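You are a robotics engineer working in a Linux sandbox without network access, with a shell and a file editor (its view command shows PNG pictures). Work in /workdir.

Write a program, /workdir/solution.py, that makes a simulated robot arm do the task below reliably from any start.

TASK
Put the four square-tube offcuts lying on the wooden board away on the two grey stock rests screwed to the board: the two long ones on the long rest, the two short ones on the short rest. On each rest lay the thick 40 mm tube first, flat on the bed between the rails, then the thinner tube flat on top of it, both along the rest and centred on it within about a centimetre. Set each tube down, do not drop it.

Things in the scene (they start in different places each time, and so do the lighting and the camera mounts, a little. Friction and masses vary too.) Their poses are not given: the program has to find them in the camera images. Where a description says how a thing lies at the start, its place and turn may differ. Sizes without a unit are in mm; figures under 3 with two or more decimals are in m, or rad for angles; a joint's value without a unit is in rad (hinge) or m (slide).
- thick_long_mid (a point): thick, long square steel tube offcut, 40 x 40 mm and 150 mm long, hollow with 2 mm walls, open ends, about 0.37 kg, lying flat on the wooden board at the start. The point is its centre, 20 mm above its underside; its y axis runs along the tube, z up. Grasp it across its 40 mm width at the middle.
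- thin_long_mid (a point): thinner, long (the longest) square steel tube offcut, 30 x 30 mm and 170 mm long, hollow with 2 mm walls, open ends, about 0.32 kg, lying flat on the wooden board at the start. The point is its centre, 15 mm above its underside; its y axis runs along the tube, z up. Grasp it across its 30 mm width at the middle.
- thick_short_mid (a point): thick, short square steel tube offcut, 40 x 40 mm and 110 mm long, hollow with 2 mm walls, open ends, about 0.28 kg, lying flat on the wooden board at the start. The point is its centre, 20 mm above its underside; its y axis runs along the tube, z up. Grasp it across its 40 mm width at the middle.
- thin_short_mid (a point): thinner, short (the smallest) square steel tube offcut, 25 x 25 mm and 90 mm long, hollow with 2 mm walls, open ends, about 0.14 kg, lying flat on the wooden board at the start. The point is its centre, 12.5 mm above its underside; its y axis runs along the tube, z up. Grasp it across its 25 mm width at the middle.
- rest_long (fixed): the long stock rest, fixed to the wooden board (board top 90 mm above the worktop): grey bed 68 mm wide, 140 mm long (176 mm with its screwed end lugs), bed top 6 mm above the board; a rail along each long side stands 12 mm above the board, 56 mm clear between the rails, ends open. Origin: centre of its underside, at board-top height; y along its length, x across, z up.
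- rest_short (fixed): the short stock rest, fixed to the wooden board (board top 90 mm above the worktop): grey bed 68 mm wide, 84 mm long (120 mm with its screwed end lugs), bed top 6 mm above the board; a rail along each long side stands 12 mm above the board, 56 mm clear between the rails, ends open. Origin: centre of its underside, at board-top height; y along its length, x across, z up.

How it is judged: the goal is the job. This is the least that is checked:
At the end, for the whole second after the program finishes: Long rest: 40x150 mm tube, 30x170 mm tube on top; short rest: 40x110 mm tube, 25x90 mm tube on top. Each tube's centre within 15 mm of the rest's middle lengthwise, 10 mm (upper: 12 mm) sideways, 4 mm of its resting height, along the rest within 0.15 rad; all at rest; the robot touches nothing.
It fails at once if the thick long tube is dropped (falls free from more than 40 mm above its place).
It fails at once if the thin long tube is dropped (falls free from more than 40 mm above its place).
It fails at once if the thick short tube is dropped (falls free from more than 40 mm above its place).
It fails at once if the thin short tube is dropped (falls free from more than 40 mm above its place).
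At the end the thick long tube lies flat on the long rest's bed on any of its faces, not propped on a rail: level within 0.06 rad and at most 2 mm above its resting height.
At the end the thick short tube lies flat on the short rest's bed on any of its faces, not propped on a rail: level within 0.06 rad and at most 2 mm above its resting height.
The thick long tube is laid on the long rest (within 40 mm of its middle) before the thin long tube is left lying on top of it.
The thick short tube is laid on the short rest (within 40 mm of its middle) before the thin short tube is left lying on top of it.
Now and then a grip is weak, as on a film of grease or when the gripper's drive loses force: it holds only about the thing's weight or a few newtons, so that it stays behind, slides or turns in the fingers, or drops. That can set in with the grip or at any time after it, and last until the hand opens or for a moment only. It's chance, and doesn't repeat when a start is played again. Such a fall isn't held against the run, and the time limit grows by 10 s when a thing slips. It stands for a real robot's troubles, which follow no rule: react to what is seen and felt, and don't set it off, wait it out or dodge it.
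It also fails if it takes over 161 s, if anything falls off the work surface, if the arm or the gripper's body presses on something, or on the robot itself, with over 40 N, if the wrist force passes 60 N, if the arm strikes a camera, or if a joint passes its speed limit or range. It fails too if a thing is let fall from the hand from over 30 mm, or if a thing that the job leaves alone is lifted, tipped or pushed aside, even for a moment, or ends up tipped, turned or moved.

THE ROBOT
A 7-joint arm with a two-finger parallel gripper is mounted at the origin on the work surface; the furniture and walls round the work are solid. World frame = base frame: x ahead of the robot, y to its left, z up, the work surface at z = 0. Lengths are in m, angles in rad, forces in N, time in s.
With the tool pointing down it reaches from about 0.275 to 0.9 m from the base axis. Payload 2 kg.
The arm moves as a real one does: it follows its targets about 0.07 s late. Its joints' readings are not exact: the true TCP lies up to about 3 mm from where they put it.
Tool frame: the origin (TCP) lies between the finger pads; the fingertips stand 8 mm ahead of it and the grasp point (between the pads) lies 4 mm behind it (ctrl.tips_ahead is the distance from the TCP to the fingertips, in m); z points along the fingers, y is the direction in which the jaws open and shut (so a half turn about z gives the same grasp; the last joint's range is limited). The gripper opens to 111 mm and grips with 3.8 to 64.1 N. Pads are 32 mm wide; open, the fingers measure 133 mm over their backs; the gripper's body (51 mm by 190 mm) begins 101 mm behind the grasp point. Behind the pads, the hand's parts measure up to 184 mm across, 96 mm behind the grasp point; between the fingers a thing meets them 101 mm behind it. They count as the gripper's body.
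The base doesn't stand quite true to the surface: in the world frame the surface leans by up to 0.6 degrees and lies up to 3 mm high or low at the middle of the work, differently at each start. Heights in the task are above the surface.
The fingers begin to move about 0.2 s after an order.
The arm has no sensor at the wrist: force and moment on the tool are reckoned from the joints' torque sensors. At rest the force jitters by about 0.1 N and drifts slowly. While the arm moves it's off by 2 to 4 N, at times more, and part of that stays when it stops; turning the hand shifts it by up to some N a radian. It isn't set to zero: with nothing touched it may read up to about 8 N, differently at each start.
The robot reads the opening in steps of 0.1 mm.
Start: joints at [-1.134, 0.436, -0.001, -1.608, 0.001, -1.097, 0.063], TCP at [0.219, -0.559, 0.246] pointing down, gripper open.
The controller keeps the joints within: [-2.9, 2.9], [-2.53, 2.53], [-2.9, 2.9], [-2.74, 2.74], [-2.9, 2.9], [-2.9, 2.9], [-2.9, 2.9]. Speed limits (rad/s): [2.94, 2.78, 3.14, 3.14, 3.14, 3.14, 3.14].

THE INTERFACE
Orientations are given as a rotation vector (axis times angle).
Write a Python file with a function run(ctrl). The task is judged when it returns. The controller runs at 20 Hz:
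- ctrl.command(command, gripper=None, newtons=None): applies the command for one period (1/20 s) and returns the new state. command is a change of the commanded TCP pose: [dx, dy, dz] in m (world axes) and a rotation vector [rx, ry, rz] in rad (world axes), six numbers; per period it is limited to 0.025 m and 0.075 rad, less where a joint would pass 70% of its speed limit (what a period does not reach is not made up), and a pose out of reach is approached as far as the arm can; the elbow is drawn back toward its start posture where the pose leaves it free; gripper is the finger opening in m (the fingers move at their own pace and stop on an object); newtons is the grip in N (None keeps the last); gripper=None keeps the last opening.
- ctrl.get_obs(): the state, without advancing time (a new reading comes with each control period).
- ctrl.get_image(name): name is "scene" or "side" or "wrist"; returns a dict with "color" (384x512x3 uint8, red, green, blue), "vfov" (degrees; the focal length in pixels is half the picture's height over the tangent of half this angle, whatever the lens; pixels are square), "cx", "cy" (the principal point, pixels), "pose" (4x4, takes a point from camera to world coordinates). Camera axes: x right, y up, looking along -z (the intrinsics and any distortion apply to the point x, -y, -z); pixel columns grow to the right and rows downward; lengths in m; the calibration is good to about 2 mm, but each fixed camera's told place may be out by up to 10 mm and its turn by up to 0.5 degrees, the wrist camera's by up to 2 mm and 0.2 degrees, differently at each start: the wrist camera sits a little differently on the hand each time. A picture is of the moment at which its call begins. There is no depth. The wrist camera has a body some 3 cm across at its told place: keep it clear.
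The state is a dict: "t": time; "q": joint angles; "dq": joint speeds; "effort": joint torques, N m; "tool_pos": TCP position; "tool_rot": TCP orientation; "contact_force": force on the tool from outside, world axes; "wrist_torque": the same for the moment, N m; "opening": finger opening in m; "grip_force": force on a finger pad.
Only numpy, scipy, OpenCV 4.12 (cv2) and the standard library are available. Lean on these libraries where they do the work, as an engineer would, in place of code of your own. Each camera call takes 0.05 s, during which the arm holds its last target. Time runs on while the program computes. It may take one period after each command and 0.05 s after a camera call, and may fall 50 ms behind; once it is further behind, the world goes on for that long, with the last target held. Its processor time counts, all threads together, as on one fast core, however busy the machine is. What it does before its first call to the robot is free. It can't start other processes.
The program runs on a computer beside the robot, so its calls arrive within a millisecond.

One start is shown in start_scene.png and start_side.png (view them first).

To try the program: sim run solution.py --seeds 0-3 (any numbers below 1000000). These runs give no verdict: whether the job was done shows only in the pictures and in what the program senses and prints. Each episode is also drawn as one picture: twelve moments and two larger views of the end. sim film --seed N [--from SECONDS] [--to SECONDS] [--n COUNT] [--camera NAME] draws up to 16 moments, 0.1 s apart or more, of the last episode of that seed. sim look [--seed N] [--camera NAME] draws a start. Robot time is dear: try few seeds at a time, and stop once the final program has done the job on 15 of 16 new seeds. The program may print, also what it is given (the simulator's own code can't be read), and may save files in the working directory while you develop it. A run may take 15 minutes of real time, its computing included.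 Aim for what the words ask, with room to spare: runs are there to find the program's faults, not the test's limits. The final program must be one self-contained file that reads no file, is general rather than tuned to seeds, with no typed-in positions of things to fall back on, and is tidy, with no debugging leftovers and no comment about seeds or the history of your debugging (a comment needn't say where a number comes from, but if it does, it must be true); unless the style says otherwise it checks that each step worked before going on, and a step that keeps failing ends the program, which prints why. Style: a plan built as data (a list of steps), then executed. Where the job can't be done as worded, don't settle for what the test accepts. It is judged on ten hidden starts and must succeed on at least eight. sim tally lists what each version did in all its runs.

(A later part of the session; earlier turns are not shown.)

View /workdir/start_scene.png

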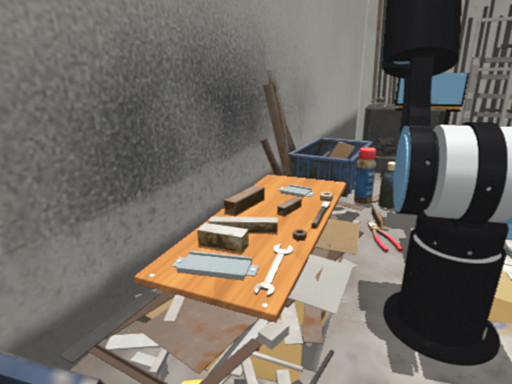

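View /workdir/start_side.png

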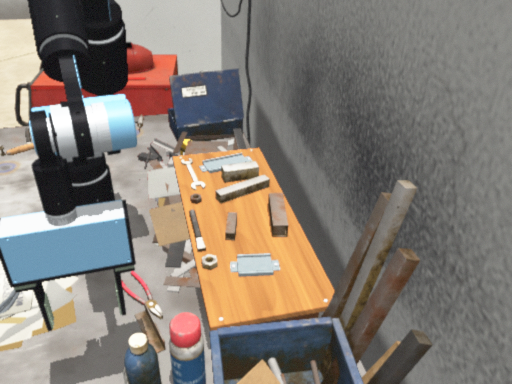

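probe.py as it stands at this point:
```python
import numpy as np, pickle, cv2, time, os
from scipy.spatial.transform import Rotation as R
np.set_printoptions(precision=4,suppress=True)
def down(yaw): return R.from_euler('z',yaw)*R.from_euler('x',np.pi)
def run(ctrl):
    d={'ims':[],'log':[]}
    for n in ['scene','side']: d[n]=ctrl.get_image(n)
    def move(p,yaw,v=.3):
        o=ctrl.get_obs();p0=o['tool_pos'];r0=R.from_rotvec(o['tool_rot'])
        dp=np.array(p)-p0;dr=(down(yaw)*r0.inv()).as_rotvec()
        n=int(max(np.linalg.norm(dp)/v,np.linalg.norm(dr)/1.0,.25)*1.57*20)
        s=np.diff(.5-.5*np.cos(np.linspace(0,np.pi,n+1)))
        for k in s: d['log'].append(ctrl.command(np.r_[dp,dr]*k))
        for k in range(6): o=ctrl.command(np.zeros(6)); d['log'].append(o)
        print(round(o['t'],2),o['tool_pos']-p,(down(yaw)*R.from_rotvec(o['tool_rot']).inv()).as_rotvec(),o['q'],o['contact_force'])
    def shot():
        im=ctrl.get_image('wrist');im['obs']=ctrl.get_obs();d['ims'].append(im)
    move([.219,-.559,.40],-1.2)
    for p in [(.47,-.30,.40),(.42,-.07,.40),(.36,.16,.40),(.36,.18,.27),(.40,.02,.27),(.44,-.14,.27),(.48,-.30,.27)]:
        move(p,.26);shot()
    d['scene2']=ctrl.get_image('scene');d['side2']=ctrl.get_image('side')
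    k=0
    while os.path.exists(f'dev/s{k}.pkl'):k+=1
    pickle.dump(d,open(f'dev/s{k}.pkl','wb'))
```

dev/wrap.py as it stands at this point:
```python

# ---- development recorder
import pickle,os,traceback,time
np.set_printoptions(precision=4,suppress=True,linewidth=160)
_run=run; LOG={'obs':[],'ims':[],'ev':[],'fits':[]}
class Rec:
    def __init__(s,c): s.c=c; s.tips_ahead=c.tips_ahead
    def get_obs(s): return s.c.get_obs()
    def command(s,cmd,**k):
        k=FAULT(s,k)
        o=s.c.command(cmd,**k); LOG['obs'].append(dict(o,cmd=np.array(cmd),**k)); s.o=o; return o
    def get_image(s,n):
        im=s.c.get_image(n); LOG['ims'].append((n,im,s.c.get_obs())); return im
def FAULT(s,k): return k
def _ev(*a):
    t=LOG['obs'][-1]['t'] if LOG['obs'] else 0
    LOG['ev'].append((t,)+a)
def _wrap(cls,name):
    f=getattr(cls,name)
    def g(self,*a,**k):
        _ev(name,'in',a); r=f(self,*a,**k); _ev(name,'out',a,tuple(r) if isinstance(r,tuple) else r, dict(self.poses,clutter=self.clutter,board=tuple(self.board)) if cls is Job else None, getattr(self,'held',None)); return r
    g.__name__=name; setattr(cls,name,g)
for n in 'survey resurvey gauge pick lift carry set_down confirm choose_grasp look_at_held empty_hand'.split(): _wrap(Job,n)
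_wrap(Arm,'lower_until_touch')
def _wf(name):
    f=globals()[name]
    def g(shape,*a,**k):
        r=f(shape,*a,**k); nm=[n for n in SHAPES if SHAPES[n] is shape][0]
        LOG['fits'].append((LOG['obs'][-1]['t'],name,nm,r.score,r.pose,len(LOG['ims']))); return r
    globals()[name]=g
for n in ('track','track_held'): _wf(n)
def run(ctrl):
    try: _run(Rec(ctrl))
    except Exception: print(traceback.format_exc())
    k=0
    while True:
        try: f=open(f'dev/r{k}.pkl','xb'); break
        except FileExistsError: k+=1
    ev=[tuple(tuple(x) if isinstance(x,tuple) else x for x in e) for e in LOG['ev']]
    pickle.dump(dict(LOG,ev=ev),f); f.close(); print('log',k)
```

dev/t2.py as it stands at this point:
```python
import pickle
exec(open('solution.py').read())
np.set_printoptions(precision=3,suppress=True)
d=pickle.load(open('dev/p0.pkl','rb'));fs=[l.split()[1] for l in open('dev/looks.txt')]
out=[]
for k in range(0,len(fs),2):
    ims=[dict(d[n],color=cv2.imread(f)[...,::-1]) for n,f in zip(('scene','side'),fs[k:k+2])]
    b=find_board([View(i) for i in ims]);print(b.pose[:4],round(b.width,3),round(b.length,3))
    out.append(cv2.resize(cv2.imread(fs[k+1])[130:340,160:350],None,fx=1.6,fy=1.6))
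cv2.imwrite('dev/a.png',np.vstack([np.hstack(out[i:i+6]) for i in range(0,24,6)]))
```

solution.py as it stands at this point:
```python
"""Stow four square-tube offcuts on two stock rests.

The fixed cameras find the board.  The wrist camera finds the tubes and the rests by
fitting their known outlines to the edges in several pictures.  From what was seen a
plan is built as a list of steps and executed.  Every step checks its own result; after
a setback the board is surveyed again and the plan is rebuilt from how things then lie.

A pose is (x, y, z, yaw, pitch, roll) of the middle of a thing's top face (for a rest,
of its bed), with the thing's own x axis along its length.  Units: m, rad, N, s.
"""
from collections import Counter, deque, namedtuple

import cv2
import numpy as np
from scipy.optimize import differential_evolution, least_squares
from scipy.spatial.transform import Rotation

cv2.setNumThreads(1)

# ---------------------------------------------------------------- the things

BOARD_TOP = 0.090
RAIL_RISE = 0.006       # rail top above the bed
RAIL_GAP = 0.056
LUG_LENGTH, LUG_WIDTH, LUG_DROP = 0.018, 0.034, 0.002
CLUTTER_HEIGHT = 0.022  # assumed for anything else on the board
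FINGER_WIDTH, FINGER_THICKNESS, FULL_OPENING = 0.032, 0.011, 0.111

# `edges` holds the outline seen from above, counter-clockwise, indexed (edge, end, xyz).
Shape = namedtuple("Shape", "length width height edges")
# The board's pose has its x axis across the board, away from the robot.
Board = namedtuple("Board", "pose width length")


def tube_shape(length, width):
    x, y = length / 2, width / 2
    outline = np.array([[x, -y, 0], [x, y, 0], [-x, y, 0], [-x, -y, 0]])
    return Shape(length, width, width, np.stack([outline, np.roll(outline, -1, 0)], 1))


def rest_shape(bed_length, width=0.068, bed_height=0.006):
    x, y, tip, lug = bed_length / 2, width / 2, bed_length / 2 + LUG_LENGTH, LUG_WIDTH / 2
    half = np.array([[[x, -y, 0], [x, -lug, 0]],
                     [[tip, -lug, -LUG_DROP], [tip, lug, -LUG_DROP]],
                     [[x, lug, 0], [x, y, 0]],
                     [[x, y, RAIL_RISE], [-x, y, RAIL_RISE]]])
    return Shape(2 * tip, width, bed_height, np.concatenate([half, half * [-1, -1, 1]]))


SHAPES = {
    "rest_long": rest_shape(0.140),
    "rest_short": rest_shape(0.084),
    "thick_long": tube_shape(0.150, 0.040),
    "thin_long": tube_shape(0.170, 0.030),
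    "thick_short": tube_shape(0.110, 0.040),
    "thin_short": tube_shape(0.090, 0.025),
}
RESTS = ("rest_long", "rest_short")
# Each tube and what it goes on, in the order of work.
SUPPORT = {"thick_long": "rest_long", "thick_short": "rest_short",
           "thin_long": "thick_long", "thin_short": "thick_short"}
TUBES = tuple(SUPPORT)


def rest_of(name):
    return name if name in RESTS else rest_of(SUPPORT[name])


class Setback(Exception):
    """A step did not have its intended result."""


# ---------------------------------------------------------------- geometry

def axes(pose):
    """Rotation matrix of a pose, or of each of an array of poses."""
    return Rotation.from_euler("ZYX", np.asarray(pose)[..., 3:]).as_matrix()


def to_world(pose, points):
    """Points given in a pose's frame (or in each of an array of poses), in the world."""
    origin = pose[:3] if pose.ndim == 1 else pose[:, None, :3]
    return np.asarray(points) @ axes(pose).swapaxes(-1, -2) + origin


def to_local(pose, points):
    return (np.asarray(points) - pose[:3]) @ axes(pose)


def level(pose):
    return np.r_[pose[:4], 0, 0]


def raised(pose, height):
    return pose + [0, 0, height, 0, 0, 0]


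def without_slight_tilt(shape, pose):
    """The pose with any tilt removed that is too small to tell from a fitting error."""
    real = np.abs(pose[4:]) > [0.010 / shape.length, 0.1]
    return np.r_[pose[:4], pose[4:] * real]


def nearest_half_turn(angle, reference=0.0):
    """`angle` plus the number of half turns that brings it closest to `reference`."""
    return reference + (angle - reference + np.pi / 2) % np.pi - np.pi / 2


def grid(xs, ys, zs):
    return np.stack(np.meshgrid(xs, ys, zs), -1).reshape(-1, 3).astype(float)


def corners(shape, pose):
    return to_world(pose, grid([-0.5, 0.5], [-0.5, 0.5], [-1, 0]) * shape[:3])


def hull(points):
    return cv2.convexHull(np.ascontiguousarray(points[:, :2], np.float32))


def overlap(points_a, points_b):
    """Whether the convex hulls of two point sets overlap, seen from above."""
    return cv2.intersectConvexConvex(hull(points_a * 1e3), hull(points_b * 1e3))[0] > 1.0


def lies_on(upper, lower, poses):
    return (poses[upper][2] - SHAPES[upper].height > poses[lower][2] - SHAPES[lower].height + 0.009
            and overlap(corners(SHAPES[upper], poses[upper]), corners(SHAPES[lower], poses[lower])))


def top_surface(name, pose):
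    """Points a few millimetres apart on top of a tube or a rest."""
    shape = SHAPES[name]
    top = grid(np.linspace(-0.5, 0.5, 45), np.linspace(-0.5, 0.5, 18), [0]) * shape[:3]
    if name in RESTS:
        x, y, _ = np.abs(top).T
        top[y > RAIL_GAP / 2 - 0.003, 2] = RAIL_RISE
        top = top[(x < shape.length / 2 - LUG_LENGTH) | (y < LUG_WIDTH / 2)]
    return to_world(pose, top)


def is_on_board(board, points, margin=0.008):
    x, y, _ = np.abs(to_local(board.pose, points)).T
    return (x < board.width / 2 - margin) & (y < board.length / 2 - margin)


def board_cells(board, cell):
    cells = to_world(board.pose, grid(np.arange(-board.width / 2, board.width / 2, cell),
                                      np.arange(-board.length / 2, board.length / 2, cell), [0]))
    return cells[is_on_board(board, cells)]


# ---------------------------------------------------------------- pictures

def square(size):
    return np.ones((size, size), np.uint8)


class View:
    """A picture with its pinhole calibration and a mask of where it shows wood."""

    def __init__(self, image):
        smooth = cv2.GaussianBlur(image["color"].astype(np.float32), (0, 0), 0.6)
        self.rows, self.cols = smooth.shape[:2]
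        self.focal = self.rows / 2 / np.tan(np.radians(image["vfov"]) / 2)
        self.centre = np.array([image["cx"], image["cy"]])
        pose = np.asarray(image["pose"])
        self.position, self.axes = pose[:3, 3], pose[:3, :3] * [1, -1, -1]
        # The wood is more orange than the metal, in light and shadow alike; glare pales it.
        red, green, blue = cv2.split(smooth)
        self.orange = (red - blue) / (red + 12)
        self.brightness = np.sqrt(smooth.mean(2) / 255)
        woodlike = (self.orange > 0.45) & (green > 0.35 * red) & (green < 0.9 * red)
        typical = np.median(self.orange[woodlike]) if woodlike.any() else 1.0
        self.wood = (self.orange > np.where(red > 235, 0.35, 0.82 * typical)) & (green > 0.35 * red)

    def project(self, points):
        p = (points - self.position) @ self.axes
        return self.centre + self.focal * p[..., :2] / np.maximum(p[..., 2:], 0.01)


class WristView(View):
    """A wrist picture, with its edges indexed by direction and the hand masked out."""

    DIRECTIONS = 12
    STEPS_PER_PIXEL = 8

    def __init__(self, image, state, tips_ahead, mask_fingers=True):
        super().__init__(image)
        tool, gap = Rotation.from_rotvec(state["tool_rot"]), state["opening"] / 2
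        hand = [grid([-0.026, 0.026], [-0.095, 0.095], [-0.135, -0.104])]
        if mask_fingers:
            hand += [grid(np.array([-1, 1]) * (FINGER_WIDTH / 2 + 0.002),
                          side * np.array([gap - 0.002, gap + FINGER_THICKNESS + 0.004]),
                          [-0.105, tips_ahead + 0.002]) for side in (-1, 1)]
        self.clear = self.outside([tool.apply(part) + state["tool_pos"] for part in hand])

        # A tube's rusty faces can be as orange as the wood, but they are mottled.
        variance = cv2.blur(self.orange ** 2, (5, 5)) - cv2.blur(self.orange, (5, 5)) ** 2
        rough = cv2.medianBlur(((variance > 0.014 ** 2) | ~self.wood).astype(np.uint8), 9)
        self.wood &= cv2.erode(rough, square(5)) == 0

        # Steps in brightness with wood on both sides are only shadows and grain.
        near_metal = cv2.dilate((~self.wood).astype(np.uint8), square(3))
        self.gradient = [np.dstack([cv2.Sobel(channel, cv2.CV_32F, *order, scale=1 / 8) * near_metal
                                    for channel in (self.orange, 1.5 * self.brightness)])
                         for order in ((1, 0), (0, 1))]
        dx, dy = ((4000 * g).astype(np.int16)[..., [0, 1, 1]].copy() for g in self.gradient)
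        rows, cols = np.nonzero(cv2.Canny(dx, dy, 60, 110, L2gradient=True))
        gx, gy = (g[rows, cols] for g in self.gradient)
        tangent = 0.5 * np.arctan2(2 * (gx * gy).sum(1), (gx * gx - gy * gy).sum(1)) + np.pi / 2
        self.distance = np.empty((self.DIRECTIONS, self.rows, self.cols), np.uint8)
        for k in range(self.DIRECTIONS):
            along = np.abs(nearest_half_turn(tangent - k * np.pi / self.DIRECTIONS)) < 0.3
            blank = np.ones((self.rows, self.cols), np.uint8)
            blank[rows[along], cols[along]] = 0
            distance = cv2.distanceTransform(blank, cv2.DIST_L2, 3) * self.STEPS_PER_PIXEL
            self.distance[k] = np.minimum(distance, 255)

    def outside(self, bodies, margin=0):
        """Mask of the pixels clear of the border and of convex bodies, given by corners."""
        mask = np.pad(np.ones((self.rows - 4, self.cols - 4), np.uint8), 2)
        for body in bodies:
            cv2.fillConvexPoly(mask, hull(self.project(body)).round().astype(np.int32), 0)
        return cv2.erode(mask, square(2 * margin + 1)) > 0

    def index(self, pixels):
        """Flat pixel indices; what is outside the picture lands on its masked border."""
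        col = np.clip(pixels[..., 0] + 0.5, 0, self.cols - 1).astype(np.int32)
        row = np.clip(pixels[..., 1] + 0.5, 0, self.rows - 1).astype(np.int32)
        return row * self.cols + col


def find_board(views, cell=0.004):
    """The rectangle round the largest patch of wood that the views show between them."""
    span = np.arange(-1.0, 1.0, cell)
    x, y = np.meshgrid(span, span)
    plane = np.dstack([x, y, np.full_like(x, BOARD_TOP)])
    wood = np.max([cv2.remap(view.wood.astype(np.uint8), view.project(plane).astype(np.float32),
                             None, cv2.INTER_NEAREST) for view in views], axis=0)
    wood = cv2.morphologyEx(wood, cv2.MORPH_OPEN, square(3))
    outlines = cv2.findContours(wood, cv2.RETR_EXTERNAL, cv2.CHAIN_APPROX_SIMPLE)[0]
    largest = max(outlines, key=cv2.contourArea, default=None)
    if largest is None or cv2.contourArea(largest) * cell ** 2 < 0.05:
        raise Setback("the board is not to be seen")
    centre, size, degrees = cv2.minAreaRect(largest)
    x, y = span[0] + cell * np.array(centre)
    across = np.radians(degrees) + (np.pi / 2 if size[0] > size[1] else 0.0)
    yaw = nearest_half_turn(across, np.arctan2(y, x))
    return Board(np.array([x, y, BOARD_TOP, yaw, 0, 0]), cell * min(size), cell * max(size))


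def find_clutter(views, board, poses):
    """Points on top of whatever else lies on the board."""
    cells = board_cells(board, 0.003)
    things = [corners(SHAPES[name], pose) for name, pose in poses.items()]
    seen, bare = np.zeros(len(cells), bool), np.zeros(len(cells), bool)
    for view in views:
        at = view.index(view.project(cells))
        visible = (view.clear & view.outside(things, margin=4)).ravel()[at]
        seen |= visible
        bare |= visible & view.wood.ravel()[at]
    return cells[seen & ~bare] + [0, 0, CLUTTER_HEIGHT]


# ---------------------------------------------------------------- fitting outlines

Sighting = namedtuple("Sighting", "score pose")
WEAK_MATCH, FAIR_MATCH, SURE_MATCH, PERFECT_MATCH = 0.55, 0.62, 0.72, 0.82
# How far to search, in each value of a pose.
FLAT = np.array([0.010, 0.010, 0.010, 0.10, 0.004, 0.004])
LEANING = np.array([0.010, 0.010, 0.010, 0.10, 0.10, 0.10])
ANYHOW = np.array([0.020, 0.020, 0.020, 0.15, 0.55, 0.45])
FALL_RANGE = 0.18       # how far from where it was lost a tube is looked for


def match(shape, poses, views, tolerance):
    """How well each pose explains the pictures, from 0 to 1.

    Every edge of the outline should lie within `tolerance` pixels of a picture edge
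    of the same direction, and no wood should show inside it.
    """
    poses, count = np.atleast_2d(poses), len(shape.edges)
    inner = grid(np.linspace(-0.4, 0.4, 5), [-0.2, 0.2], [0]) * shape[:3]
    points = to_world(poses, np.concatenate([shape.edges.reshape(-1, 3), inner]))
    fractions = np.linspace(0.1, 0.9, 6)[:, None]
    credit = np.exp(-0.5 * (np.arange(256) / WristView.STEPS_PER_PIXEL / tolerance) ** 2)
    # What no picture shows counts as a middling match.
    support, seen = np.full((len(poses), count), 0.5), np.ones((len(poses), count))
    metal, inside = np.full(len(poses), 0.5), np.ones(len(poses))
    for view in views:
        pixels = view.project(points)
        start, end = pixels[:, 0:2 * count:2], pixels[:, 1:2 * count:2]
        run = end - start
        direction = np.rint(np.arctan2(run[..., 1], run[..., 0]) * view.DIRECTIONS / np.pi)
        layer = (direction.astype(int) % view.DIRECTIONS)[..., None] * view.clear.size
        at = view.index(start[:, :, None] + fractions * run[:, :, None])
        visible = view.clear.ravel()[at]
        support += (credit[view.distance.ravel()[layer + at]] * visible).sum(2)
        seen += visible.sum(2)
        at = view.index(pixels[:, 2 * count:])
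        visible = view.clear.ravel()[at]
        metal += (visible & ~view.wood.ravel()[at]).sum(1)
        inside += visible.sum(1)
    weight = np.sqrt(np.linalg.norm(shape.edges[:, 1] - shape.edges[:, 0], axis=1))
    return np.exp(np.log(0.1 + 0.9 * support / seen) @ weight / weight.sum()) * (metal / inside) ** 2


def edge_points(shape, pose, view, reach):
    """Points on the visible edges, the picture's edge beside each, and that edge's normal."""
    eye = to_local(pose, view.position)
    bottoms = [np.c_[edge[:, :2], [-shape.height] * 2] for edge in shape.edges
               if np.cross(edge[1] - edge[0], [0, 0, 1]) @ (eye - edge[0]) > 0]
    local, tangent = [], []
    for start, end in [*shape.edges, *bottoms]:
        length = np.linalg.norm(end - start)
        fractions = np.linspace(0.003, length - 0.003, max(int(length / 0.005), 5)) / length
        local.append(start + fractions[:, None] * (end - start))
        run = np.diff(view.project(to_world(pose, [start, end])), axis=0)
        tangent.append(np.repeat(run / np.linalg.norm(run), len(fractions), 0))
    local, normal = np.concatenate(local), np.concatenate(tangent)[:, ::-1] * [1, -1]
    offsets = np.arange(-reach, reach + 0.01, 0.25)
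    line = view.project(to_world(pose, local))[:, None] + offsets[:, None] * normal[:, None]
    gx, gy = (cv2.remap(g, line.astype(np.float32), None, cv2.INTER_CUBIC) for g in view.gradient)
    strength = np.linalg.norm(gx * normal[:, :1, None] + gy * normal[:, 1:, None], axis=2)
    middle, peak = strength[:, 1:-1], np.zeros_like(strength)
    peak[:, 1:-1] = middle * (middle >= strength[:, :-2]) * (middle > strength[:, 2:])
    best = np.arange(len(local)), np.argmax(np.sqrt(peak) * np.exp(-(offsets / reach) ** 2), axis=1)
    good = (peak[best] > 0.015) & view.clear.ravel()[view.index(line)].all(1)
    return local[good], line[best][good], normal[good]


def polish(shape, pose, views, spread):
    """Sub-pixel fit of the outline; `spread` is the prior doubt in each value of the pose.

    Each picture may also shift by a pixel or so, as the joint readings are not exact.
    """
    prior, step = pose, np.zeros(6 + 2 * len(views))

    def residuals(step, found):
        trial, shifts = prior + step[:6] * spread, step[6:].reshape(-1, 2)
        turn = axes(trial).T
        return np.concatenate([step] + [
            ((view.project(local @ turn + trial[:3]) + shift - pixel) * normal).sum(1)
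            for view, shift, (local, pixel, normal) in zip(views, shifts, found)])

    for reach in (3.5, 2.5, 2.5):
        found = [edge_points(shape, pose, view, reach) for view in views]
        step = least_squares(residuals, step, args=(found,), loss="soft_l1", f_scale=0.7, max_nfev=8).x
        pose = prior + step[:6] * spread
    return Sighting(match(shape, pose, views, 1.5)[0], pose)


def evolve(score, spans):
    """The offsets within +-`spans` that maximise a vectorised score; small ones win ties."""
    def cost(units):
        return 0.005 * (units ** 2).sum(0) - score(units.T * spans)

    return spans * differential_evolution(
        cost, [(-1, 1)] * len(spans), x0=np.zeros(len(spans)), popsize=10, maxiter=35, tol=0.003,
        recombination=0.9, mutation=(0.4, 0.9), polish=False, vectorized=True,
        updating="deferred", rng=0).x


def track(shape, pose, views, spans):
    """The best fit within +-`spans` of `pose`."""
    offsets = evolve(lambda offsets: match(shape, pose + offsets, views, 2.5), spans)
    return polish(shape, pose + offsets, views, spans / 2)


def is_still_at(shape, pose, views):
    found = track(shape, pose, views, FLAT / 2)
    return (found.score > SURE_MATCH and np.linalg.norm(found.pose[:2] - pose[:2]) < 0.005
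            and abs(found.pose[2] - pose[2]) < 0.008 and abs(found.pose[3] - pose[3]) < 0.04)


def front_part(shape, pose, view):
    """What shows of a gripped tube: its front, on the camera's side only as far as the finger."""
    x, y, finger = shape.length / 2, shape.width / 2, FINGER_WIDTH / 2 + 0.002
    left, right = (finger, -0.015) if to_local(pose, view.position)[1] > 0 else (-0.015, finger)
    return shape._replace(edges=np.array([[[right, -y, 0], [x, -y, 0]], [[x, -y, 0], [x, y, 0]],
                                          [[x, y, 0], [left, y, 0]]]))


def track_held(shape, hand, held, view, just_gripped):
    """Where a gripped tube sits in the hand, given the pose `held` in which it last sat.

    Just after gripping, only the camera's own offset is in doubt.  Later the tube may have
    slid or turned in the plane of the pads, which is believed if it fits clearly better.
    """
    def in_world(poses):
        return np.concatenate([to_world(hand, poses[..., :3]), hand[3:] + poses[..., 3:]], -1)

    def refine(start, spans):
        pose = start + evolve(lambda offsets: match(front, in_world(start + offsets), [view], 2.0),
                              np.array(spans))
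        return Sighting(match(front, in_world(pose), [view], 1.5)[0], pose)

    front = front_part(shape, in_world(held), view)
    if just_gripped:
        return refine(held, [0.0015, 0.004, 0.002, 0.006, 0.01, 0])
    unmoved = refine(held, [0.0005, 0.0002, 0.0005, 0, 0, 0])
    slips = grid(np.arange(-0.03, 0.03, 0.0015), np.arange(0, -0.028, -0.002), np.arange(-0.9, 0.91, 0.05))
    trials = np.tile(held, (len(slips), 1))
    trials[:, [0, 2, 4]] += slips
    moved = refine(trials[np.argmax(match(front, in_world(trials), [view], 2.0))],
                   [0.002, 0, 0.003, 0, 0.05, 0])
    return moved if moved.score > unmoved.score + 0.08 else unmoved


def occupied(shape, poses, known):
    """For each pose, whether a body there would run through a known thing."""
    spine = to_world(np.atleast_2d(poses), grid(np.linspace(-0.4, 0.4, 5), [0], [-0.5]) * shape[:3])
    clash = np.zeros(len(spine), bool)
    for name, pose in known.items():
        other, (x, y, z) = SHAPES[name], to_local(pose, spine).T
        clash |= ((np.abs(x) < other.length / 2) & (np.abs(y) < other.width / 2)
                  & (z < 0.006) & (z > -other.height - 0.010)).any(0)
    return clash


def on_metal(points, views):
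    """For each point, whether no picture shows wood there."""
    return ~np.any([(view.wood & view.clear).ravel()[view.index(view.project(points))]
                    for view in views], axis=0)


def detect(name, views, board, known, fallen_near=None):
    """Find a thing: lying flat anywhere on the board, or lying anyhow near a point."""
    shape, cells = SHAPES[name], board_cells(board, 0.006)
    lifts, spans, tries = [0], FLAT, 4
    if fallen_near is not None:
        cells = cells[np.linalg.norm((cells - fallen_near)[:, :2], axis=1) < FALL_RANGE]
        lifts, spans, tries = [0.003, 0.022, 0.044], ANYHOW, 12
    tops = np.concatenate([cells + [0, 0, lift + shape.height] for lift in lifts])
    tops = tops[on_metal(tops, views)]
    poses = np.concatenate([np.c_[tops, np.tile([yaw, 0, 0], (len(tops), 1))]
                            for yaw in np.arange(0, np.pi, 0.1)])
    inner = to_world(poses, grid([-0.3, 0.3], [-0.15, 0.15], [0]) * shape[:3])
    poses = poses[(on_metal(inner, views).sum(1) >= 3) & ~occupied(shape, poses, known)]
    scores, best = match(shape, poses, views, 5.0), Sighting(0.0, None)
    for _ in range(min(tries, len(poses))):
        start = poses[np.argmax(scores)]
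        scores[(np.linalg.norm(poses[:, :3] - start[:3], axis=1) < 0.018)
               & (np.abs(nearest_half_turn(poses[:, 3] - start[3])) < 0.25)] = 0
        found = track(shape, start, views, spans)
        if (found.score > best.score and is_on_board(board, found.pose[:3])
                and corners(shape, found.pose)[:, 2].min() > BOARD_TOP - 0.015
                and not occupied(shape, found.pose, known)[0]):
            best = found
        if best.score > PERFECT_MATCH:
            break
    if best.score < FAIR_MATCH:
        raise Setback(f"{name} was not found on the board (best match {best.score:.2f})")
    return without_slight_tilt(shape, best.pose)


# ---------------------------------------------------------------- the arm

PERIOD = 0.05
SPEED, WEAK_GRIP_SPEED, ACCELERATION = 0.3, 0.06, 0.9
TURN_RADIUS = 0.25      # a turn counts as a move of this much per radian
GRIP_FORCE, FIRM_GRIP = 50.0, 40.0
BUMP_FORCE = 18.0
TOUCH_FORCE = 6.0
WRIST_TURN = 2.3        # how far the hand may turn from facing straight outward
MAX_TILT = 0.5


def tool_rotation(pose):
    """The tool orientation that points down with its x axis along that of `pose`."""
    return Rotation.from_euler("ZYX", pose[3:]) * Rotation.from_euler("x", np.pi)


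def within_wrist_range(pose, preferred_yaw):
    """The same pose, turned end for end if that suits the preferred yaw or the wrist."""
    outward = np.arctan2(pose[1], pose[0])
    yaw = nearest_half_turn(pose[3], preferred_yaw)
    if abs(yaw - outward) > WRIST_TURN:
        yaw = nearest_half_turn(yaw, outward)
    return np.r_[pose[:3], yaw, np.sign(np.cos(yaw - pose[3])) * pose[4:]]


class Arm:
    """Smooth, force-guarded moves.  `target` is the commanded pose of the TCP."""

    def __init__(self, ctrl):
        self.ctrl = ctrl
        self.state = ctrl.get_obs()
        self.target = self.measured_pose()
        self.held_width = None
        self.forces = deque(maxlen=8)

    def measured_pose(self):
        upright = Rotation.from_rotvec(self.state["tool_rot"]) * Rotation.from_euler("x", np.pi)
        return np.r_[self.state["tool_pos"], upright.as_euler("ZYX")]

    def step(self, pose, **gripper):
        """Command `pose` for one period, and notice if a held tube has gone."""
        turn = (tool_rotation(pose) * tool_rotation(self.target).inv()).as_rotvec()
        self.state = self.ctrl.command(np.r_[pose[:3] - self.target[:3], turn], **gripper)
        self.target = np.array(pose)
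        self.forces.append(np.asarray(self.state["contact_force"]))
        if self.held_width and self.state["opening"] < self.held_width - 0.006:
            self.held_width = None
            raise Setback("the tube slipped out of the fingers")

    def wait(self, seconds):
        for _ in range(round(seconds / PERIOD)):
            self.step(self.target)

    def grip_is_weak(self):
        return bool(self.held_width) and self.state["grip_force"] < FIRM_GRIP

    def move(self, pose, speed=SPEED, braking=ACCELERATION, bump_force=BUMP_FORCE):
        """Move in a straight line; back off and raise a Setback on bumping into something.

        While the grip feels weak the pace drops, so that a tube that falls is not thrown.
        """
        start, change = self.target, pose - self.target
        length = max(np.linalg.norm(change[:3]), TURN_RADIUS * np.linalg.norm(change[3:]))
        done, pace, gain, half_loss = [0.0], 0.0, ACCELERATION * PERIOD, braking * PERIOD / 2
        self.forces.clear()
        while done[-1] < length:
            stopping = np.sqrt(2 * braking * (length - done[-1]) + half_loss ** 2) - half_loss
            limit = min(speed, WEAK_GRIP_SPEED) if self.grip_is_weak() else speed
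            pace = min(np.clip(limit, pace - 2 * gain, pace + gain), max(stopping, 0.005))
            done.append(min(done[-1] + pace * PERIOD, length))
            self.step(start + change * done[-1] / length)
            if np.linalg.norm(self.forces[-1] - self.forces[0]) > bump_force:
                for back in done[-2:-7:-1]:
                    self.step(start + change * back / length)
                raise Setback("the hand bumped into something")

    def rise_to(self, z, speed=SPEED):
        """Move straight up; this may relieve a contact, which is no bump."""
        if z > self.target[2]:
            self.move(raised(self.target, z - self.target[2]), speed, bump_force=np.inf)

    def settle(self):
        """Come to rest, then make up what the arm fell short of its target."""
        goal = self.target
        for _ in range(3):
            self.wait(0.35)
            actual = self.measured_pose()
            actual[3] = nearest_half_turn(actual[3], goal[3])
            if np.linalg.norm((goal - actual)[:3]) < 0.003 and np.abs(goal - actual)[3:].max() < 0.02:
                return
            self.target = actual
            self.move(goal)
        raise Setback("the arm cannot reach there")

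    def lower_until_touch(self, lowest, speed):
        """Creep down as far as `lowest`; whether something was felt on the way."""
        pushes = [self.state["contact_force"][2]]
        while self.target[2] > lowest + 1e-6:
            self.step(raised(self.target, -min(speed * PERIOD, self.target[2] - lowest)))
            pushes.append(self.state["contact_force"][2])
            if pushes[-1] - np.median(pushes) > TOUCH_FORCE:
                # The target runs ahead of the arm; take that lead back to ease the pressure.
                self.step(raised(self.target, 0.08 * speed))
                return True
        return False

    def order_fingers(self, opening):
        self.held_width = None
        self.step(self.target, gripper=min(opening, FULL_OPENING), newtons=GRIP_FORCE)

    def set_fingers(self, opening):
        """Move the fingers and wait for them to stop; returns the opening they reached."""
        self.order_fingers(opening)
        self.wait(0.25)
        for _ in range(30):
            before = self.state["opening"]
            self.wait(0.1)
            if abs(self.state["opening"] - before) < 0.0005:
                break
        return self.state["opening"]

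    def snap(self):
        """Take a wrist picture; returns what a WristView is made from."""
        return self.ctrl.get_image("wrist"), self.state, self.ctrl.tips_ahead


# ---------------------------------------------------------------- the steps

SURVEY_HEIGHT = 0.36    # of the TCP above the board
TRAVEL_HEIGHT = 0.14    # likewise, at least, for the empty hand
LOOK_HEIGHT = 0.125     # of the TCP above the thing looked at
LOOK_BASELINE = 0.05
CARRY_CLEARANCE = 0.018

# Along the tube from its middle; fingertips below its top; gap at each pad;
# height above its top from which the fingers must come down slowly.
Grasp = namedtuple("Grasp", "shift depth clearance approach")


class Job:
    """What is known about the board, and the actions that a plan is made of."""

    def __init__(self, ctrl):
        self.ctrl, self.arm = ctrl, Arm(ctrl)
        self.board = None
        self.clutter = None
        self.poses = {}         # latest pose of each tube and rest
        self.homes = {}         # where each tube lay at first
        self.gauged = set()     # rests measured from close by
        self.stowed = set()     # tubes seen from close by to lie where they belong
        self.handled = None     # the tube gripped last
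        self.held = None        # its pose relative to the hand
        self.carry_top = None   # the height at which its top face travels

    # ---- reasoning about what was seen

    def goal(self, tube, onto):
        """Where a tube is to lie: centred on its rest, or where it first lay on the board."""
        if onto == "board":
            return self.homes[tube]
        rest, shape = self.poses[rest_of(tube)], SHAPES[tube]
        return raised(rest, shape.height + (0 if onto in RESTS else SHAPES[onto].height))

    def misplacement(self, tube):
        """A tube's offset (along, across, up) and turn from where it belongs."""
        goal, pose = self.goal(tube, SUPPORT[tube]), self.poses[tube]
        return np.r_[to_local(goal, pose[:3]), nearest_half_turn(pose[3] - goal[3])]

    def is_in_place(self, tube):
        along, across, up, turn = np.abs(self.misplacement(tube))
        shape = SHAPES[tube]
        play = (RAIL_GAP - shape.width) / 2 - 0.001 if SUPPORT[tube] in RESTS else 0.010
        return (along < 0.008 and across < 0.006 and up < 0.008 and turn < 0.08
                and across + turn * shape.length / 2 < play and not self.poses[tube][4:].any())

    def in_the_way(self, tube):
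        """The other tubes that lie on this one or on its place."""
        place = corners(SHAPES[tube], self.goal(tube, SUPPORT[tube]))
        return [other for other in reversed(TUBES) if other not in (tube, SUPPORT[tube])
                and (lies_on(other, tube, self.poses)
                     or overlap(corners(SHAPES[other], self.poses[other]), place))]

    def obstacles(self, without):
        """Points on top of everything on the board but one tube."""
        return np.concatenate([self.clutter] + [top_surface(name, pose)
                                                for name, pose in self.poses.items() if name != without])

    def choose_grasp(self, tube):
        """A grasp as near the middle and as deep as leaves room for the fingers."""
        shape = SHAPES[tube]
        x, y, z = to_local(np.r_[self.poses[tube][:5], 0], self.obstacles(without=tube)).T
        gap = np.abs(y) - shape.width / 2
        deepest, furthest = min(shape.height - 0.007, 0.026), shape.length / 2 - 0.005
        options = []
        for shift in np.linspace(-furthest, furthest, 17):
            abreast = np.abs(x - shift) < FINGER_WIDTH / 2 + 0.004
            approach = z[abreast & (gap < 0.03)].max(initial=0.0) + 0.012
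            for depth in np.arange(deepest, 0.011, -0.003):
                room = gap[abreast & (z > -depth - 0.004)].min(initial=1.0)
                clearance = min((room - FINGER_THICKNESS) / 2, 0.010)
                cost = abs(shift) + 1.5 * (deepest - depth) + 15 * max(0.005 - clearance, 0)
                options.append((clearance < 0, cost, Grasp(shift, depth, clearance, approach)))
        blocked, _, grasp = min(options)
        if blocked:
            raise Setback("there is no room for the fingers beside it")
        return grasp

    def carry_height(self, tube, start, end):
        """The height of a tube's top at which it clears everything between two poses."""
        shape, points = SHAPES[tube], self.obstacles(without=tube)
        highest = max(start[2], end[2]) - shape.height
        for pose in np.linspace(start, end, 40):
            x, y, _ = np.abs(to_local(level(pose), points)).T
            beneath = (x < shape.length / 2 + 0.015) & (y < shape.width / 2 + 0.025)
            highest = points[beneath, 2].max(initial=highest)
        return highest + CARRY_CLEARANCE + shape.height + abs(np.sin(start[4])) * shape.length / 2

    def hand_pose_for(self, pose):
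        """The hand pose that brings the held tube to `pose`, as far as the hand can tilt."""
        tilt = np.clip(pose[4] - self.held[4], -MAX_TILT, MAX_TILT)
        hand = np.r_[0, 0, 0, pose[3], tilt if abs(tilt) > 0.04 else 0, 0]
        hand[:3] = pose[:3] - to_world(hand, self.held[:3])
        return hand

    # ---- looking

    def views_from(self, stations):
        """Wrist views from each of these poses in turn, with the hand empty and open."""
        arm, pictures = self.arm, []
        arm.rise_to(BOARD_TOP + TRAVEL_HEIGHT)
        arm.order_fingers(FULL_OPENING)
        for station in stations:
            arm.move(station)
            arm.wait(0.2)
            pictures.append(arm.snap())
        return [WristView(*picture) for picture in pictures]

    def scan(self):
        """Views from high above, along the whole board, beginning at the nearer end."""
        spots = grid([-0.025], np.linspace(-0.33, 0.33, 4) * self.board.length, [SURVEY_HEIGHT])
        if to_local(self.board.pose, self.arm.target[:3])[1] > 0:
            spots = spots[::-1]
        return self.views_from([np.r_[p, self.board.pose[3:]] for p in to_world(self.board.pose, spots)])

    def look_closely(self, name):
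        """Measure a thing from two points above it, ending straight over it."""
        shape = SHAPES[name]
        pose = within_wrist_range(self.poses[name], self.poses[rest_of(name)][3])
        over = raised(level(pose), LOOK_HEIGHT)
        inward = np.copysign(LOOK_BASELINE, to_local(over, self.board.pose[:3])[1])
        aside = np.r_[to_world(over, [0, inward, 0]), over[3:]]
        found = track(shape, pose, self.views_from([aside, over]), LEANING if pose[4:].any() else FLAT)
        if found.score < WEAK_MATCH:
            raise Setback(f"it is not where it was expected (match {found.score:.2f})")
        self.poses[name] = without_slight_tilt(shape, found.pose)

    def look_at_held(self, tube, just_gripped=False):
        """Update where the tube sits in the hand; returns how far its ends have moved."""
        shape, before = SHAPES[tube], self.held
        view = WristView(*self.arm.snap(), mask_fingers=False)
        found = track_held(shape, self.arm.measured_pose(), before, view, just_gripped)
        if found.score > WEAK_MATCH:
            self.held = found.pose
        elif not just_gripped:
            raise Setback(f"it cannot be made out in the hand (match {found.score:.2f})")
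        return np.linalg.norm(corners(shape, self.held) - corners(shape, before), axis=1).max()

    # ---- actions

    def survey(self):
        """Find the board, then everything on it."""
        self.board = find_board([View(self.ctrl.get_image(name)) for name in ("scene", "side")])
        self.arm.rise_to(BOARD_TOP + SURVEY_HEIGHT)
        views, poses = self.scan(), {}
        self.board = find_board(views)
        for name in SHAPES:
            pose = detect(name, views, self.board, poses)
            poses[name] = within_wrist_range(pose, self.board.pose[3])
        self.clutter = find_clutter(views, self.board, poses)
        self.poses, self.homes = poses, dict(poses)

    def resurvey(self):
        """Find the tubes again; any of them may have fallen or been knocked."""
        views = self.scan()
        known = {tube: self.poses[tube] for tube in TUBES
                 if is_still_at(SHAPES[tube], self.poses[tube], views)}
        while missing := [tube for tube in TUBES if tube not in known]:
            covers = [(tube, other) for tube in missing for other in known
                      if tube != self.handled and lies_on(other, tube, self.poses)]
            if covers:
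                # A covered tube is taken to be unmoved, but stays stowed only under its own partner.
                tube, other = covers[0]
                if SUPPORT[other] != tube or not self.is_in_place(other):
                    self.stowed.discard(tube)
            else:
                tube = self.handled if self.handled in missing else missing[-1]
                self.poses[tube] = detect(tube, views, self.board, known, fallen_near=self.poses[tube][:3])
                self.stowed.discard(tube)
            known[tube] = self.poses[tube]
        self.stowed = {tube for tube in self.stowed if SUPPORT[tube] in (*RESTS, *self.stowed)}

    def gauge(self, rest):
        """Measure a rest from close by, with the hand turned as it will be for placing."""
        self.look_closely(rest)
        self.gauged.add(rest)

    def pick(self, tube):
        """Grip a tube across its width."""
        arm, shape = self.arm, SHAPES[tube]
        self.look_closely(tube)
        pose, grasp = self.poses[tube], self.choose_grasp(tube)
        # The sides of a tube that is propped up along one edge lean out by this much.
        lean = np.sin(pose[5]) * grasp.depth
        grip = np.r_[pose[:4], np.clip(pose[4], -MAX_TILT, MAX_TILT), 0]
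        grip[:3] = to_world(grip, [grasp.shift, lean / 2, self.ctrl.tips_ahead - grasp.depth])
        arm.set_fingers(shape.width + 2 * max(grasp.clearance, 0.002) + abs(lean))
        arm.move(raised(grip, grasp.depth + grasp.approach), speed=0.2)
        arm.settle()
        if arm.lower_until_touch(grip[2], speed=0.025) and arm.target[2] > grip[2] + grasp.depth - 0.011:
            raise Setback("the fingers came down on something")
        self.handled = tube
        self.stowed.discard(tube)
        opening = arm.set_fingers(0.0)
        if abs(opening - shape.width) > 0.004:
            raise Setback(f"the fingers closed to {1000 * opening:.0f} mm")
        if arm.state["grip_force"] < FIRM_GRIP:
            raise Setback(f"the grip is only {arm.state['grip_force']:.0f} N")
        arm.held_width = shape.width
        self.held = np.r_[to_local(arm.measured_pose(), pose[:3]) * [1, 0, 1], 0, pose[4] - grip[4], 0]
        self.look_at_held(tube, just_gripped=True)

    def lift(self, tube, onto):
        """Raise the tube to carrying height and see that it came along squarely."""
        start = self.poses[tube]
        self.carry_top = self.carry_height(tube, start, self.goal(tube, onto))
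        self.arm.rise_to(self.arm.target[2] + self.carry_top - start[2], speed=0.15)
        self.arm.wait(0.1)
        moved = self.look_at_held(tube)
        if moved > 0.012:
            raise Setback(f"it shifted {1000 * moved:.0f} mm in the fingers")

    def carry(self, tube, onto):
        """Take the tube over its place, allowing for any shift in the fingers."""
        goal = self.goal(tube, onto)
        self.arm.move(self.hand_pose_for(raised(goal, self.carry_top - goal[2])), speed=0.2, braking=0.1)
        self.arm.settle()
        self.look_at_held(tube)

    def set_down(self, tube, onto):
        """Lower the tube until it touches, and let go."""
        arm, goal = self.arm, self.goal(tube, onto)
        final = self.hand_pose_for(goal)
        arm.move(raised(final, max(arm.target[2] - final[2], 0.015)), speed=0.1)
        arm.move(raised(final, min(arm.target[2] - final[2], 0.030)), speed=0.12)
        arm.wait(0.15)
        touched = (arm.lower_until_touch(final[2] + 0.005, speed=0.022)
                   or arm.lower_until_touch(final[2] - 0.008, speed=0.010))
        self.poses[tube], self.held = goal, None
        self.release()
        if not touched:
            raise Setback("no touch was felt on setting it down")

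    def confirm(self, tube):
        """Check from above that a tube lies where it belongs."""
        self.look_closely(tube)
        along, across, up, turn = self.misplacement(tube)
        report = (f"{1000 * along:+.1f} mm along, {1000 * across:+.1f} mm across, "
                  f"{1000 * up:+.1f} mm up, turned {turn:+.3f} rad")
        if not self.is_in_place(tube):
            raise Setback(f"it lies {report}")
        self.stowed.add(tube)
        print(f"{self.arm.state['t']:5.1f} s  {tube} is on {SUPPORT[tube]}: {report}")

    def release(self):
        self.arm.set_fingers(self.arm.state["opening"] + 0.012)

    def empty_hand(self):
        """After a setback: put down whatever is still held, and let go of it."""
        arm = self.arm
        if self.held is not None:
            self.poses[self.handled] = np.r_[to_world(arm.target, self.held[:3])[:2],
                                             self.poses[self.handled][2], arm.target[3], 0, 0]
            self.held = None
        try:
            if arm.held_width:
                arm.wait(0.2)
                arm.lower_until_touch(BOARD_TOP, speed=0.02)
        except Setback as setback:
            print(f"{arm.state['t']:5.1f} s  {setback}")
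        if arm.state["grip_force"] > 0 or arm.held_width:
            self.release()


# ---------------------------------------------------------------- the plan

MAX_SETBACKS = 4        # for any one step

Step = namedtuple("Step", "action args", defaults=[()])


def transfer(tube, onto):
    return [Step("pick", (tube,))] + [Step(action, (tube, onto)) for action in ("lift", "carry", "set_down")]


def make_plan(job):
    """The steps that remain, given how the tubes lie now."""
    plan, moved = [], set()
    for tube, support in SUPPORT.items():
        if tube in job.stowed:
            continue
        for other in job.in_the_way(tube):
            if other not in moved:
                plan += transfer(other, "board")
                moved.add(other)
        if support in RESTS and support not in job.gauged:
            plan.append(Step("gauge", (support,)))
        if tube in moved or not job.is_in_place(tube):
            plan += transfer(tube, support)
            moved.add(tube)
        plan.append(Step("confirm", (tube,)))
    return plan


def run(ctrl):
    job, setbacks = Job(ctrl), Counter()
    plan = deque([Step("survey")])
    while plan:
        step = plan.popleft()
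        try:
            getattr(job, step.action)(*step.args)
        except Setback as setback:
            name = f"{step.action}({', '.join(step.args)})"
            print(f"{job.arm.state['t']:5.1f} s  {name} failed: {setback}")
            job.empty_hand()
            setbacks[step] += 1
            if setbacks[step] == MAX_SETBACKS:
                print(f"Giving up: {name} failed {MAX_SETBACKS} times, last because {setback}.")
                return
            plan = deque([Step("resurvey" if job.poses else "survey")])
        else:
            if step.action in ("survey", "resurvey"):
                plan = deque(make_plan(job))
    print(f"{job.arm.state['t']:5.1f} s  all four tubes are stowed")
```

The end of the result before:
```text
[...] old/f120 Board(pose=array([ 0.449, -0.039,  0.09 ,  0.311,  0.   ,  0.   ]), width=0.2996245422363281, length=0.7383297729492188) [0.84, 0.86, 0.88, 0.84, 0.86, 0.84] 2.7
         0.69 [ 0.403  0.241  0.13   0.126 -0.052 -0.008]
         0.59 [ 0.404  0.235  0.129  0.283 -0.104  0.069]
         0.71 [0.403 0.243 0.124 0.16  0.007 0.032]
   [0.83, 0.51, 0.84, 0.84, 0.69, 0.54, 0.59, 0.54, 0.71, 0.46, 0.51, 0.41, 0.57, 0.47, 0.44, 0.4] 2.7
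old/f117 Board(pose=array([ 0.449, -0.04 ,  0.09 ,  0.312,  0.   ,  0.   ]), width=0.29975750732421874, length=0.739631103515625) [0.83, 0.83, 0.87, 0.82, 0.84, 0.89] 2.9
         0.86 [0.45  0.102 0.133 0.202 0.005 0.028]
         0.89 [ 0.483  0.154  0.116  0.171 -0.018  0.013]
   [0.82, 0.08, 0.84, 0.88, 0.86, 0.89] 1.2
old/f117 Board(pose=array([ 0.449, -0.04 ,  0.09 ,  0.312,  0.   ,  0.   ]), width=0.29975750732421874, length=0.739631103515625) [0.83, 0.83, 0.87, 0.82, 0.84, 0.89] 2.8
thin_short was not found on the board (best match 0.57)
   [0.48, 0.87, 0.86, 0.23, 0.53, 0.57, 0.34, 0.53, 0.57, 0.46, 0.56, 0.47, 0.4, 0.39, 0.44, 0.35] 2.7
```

```bash
cd /workdir; cat > dev/t5.py <<'E'
import pickle,glob
exec(open('solution.py').read())
np.set_printoptions(precision=3,suppress=True)
sets=[[x[1] for x in pickle.load(open(f,'rb'))['ims'][:2]] for f in sorted(glob.glob('dev/old/*.pkl'))]+[[d['scene'],d['side']] for d in (pickle.load(open(f'dev/s{k}.pkl','rb')) for k in range(3))]
for ims in sets:
    v=[View(i) for i in ims]
    print(' | '.join(f'{b.pose[[0,1,3]]} {b.width:.3f} {b.length:.3f}' for b in (find_board(v),find_board(v[:1]),find_board(v[1:]))))
E
python3 dev/t5.py
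```

```text
[ 0.438 -0.063  0.223] 0.377 0.810 | [ 0.42  -0.03   0.289] 0.298 0.729 | [ 0.453 -0.044  0.291] 0.302 0.774
[ 0.43  -0.021  0.308] 0.317 0.854 | [ 0.446 -0.054  0.306] 0.308 0.783 | [ 0.438 -0.076  0.308] 0.297 0.741
[ 0.444 -0.048  0.3  ] 0.320 0.778 | [ 0.44  -0.05   0.296] 0.309 0.778 | [ 0.453 -0.049  0.3  ] 0.303 0.764
[ 0.458 -0.064  0.3  ] 0.317 0.794 | [ 0.46  -0.064  0.302] 0.314 0.793 | [ 0.452 -0.062  0.29 ] 0.304 0.755
[ 0.438 -0.063  0.223] 0.377 0.810 | [ 0.42  -0.03   0.289] 0.298 0.729 | [ 0.453 -0.044  0.291] 0.302 0.774
[ 0.43  -0.021  0.308] 0.317 0.854 | [ 0.446 -0.054  0.306] 0.308 0.783 | [ 0.438 -0.076  0.308] 0.297 0.741
[ 0.447 -0.05   0.297] 0.302 0.790 | [ 0.436 -0.023  0.297] 0.296 0.732 | [ 0.453 -0.064  0.293] 0.299 0.759
[ 0.444 -0.048  0.3  ] 0.320 0.778 | [ 0.44  -0.05   0.296] 0.309 0.778 | [ 0.453 -0.049  0.3  ] 0.303 0.764
[ 0.437 -0.017  0.309] 0.321 0.848 | [ 0.447 -0.032  0.315] 0.308 0.778 | [ 0.446 -0.07   0.303] 0.301 0.740
[ 0.447 -0.05   0.297] 0.302 0.790 | [ 0.436 -0.023  0.297] 0.296 0.732 | [ 0.453 -0.064  0.293] 0.299 0.759
[ 0.439 -0.049  0.29 ] 0.309 0.772 | [0.419 0.014 0.286] 0.306 0.625 | [ 0.442 -0.048  0.294] 0.301 0.773
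[ 0.442 -0.039  0.298] 0.321 0.786 | [ 0.42  -0.009  0.289] 0.300 0.716 | [ 0.453 -0.043  0.298] 0.304 0.772
```

```bash
cd /workdir; python3 - <<'E'
s=open('solution.py').read()
def rep(a,b):
    global s
    assert s.count(a)==1,a
    s=s.replace(a,b)
rep('''        self.board = find_board([View(self.ctrl.get_image(name)) for name in ("scene", "side")])
''','''        if self.board is None:
            self.board = find_board([View(self.ctrl.get_image("side"))])
''')
rep("The fixed cameras find the board.","The side camera finds the board.")
rep("np.linspace(-0.33, 0.33, 4)","np.linspace(-0.32, 0.32, 4)")
open('solution.py','w').write(s)
s=open('dev/wrap.py').read()
s=s.replace("        k=FAULT(s,k)\n","        k=FAULT(s,k)\n        if LOG['obs'] and LOG['obs'][-1]['t']>152: raise RuntimeError('dev time limit')\n")
open('dev/wrap.py','w').write(s)
E
sed -i 's/for i in ims\])/for i in ims[1:]])/' dev/t2.py; python3 dev/t2.py | awk '{printf "%s | ", $0; if(NR%3==0)print ""}'; cat solution.py dev/wrap.py dev/fault.py > devfault.py && sim run devfault.py --seeds 101,120,106,109
```

```text
[ 0.426 -0.034  0.09   0.288] 0.306 0.784 | [ 0.451 -0.056  0.09   0.233] 0.299 0.765 | [ 0.423 -0.079  0.09   0.271] 0.289 0.74 | 
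[ 0.438 -0.02   0.09   0.274] 0.306 0.789 | [ 0.418 -0.029  0.09   0.281] 0.307 0.805 | [ 0.425 -0.052  0.09   0.287] 0.299 0.756 | 
[ 0.416 -0.018  0.09   0.262] 0.302 0.805 | [ 0.419 -0.048  0.09   0.294] 0.302 0.785 | [ 0.429 -0.054  0.09   0.277] 0.296 0.778 | 
[ 0.431 -0.041  0.09   0.242] 0.299 0.791 | [ 0.437 -0.058  0.09   0.275] 0.295 0.758 | [ 0.43  -0.092  0.09   0.28 ] 0.289 0.748 | 
[ 0.434 -0.031  0.09   0.248] 0.3 0.782 | [ 0.43  -0.087  0.09   0.295] 0.29 0.752 | [ 0.451 -0.086  0.09   0.274] 0.293 0.744 | 
[ 0.45  -0.025  0.09   0.275] 0.307 0.797 | [ 0.435 -0.023  0.09   0.255] 0.301 0.788 | [ 0.429 -0.05   0.09   0.269] 0.294 0.761 | 
[ 0.43  -0.023  0.09   0.262] 0.308 0.826 | [ 0.448 -0.032  0.09   0.233] 0.298 0.802 | [ 0.423 -0.071  0.09   0.307] 0.295 0.748 | 
[ 0.445 -0.09   0.09   0.265] 0.292 0.747 | [ 0.426 -0.033  0.09   0.287] 0.309 0.795 | [ 0.433 -0.07   0.09   0.29 ] 0.293 0.74 | 
seed 101: ran (127.51 s, 10.11 s of it while the program computed)
  peaks (forces smoothed over 0.04 s; joint_speed as a share of its limit): {'wrist_N': 18.26, 'joint_speed': 0.41}
  printed:
     24.8 s  thick_long is on rest_long: -0.6 mm along, +0.2 mm across, -0.2 mm up, turned +0.002 rad
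       [will drop thick_short 0.062 m before its place]
     38.0 s  carry(thick_short, rest_short) failed: the tube slipped out of the fingers
     46.0 s  thick_long is on rest_long: -0.6 mm along, +0.2 mm across, +0.0 mm up, turned +0.002 rad
     58.5 s  confirm(thick_short) failed: it lies +1.0 mm along, +7.8 mm across, +3.3 mm up, turned +0.001 rad
     66.0 s  thick_long is on rest_long: -0.6 mm along, +0.2 mm across, -0.1 mm up, turned +0.002 rad
     78.8 s  thick_short is on rest_short: +0.6 mm along, +0.4 mm across, +3.0 mm up, turned -0.001 rad
       [will drop thin_long 0.056 m before its place]
     88.9 s  carry(thin_long, thick_long) failed: the tube slipped out of the fingers
     99.2 s  thick_long is on rest_long: -0.5 mm along, +3.6 mm across, +1.3 mm up, turned +0.005 rad
    111.9 s  thin_long is on thick_long: -0.0 mm along, +0.1 mm across, +1.4 mm up, turned +0.008 rad
    125.9 s  thin_short is on thick_short: +1.0 mm along, +0.1 mm across, +1.4 mm up, turned +0.002 rad
    125.9 s  all four tubes are stowed
    log 2
seed 120: ran (103.41 s, 6.26 s of it while the program computed)
  peaks (forces smoothed over 0.04 s; joint_speed as a share of its limit): {'wrist_N': 18.97, 'joint_speed': 0.55}
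  printed:
     27.1 s  thick_long is on rest_long: +1.0 mm along, +0.6 mm across, -0.1 mm up, turned -0.000 rad
     45.5 s  thick_short is on rest_short: -0.3 mm along, -0.3 mm across, +1.9 mm up, turned -0.004 rad
       [will drop thin_long 0.133 m before its place]
     54.1 s  carry(thin_long, thick_long) failed: the tube slipped out of the fingers
     73.2 s  thin_long is on thick_long: +0.6 mm along, +1.4 mm across, -0.1 mm up, turned +0.004 rad
       [will drop thin_short 0.06 m before its place]
     82.3 s  carry(thin_short, thick_short) failed: the tube slipped out of the fingers
    101.9 s  thin_short is on thick_short: -0.5 mm along, +1.0 mm across, -2.9 mm up, turned -0.001 rad
    101.9 s  all four tubes are stowed
    log 1
seed 106: ran (143.06 s, 10.61 s of it while the program computed)
  peaks (forces smoothed over 0.04 s; joint_speed as a share of its limit): {'wrist_N': 18.32, 'joint_speed': 0.54}
  printed:
     26.4 s  thick_long is on rest_long: -0.6 mm along, -0.2 mm across, +0.3 mm up, turned +0.000 rad
     45.5 s  thick_short is on rest_short: +0.3 mm along, +1.0 mm across, +2.0 mm up, turned -0.002 rad
       [will drop thin_long 0.392 m before its place]
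     54.1 s  carry(thin_long, thick_long) failed: the tube slipped out of the fingers
     73.3 s  thick_short is on rest_short: -3.4 mm along, +1.2 mm across, +1.6 mm up, turned +0.001 rad
     87.6 s  thin_long is on thick_long: -0.1 mm along, +0.8 mm across, +1.9 mm up, turned +0.002 rad
       [will drop thin_short 0.057 m before its place]
     96.6 s  carry(thin_short, thick_short) failed: the tube slipped out of the fingers
    115.8 s  thick_short is on rest_short: +1.0 mm along, +0.9 mm across, +2.6 mm up, turned -0.000 rad
    117.7 s  pick(thin_short) failed: it is not where it was expected (match 0.02)
    125.7 s  pick(thin_short) failed: it is not where it was expected (match 0.01)
    133.6 s  pick(thin_short) failed: it is not where it was expected (match 0.01)
    141.6 s  pick(thin_short) failed: it is not where it was expected (match 0.03)
    Giving up: pick(thin_short) failed 4 times, last because it is not where it was expected (match 0.03).
    log 3
seed 109: ran (123.16 s, 10.51 s of it while the program computed)
  peaks (forces smoothed over 0.04 s; joint_speed as a share of its limit): {'wrist_N': 42.23, 'joint_speed': 0.4}
  printed:
     26.9 s  thick_long is on rest_long: -0.1 mm along, -0.0 mm across, +0.2 mm up, turned -0.002 rad
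       [will drop thick_short 0.058 m before its place]
     38.1 s  carry(thick_short, rest_short) failed: the tube slipped out of the fingers
     57.6 s  thick_short is on rest_short: +0.9 mm along, +3.7 mm across, +1.6 mm up, turned -0.003 rad
       [will drop thin_long 0.063 m before its place]
     67.2 s  carry(thin_long, thick_long) failed: the tube slipped out of the fingers
     87.3 s  thick_long is on rest_long: -0.4 mm along, -0.2 mm across, +0.3 mm up, turned -0.004 rad
     95.6 s  carry(thin_long, thick_long) failed: it cannot be made out in the hand (match 0.54)
    106.8 s  thin_long is on thick_long: +0.5 mm along, +0.3 mm across, -0.7 mm up, turned +0.017 rad
    121.5 s  thin_short is on thick_short: +0.5 mm along, -0.1 mm across, +1.3 mm up, turned -0.005 rad
    121.5 s  all four tubes are stowed
    log 0
seed 101 drawn, picture: /workdir/pics/film_25_101.png
seed 106 drawn, picture: /workdir/pics/film_25_106.png
seed 109 drawn, picture: /workdir/pics/film_25_109.png
seed 120 drawn, picture: /workdir/pics/film_25_120.png
4 run
```

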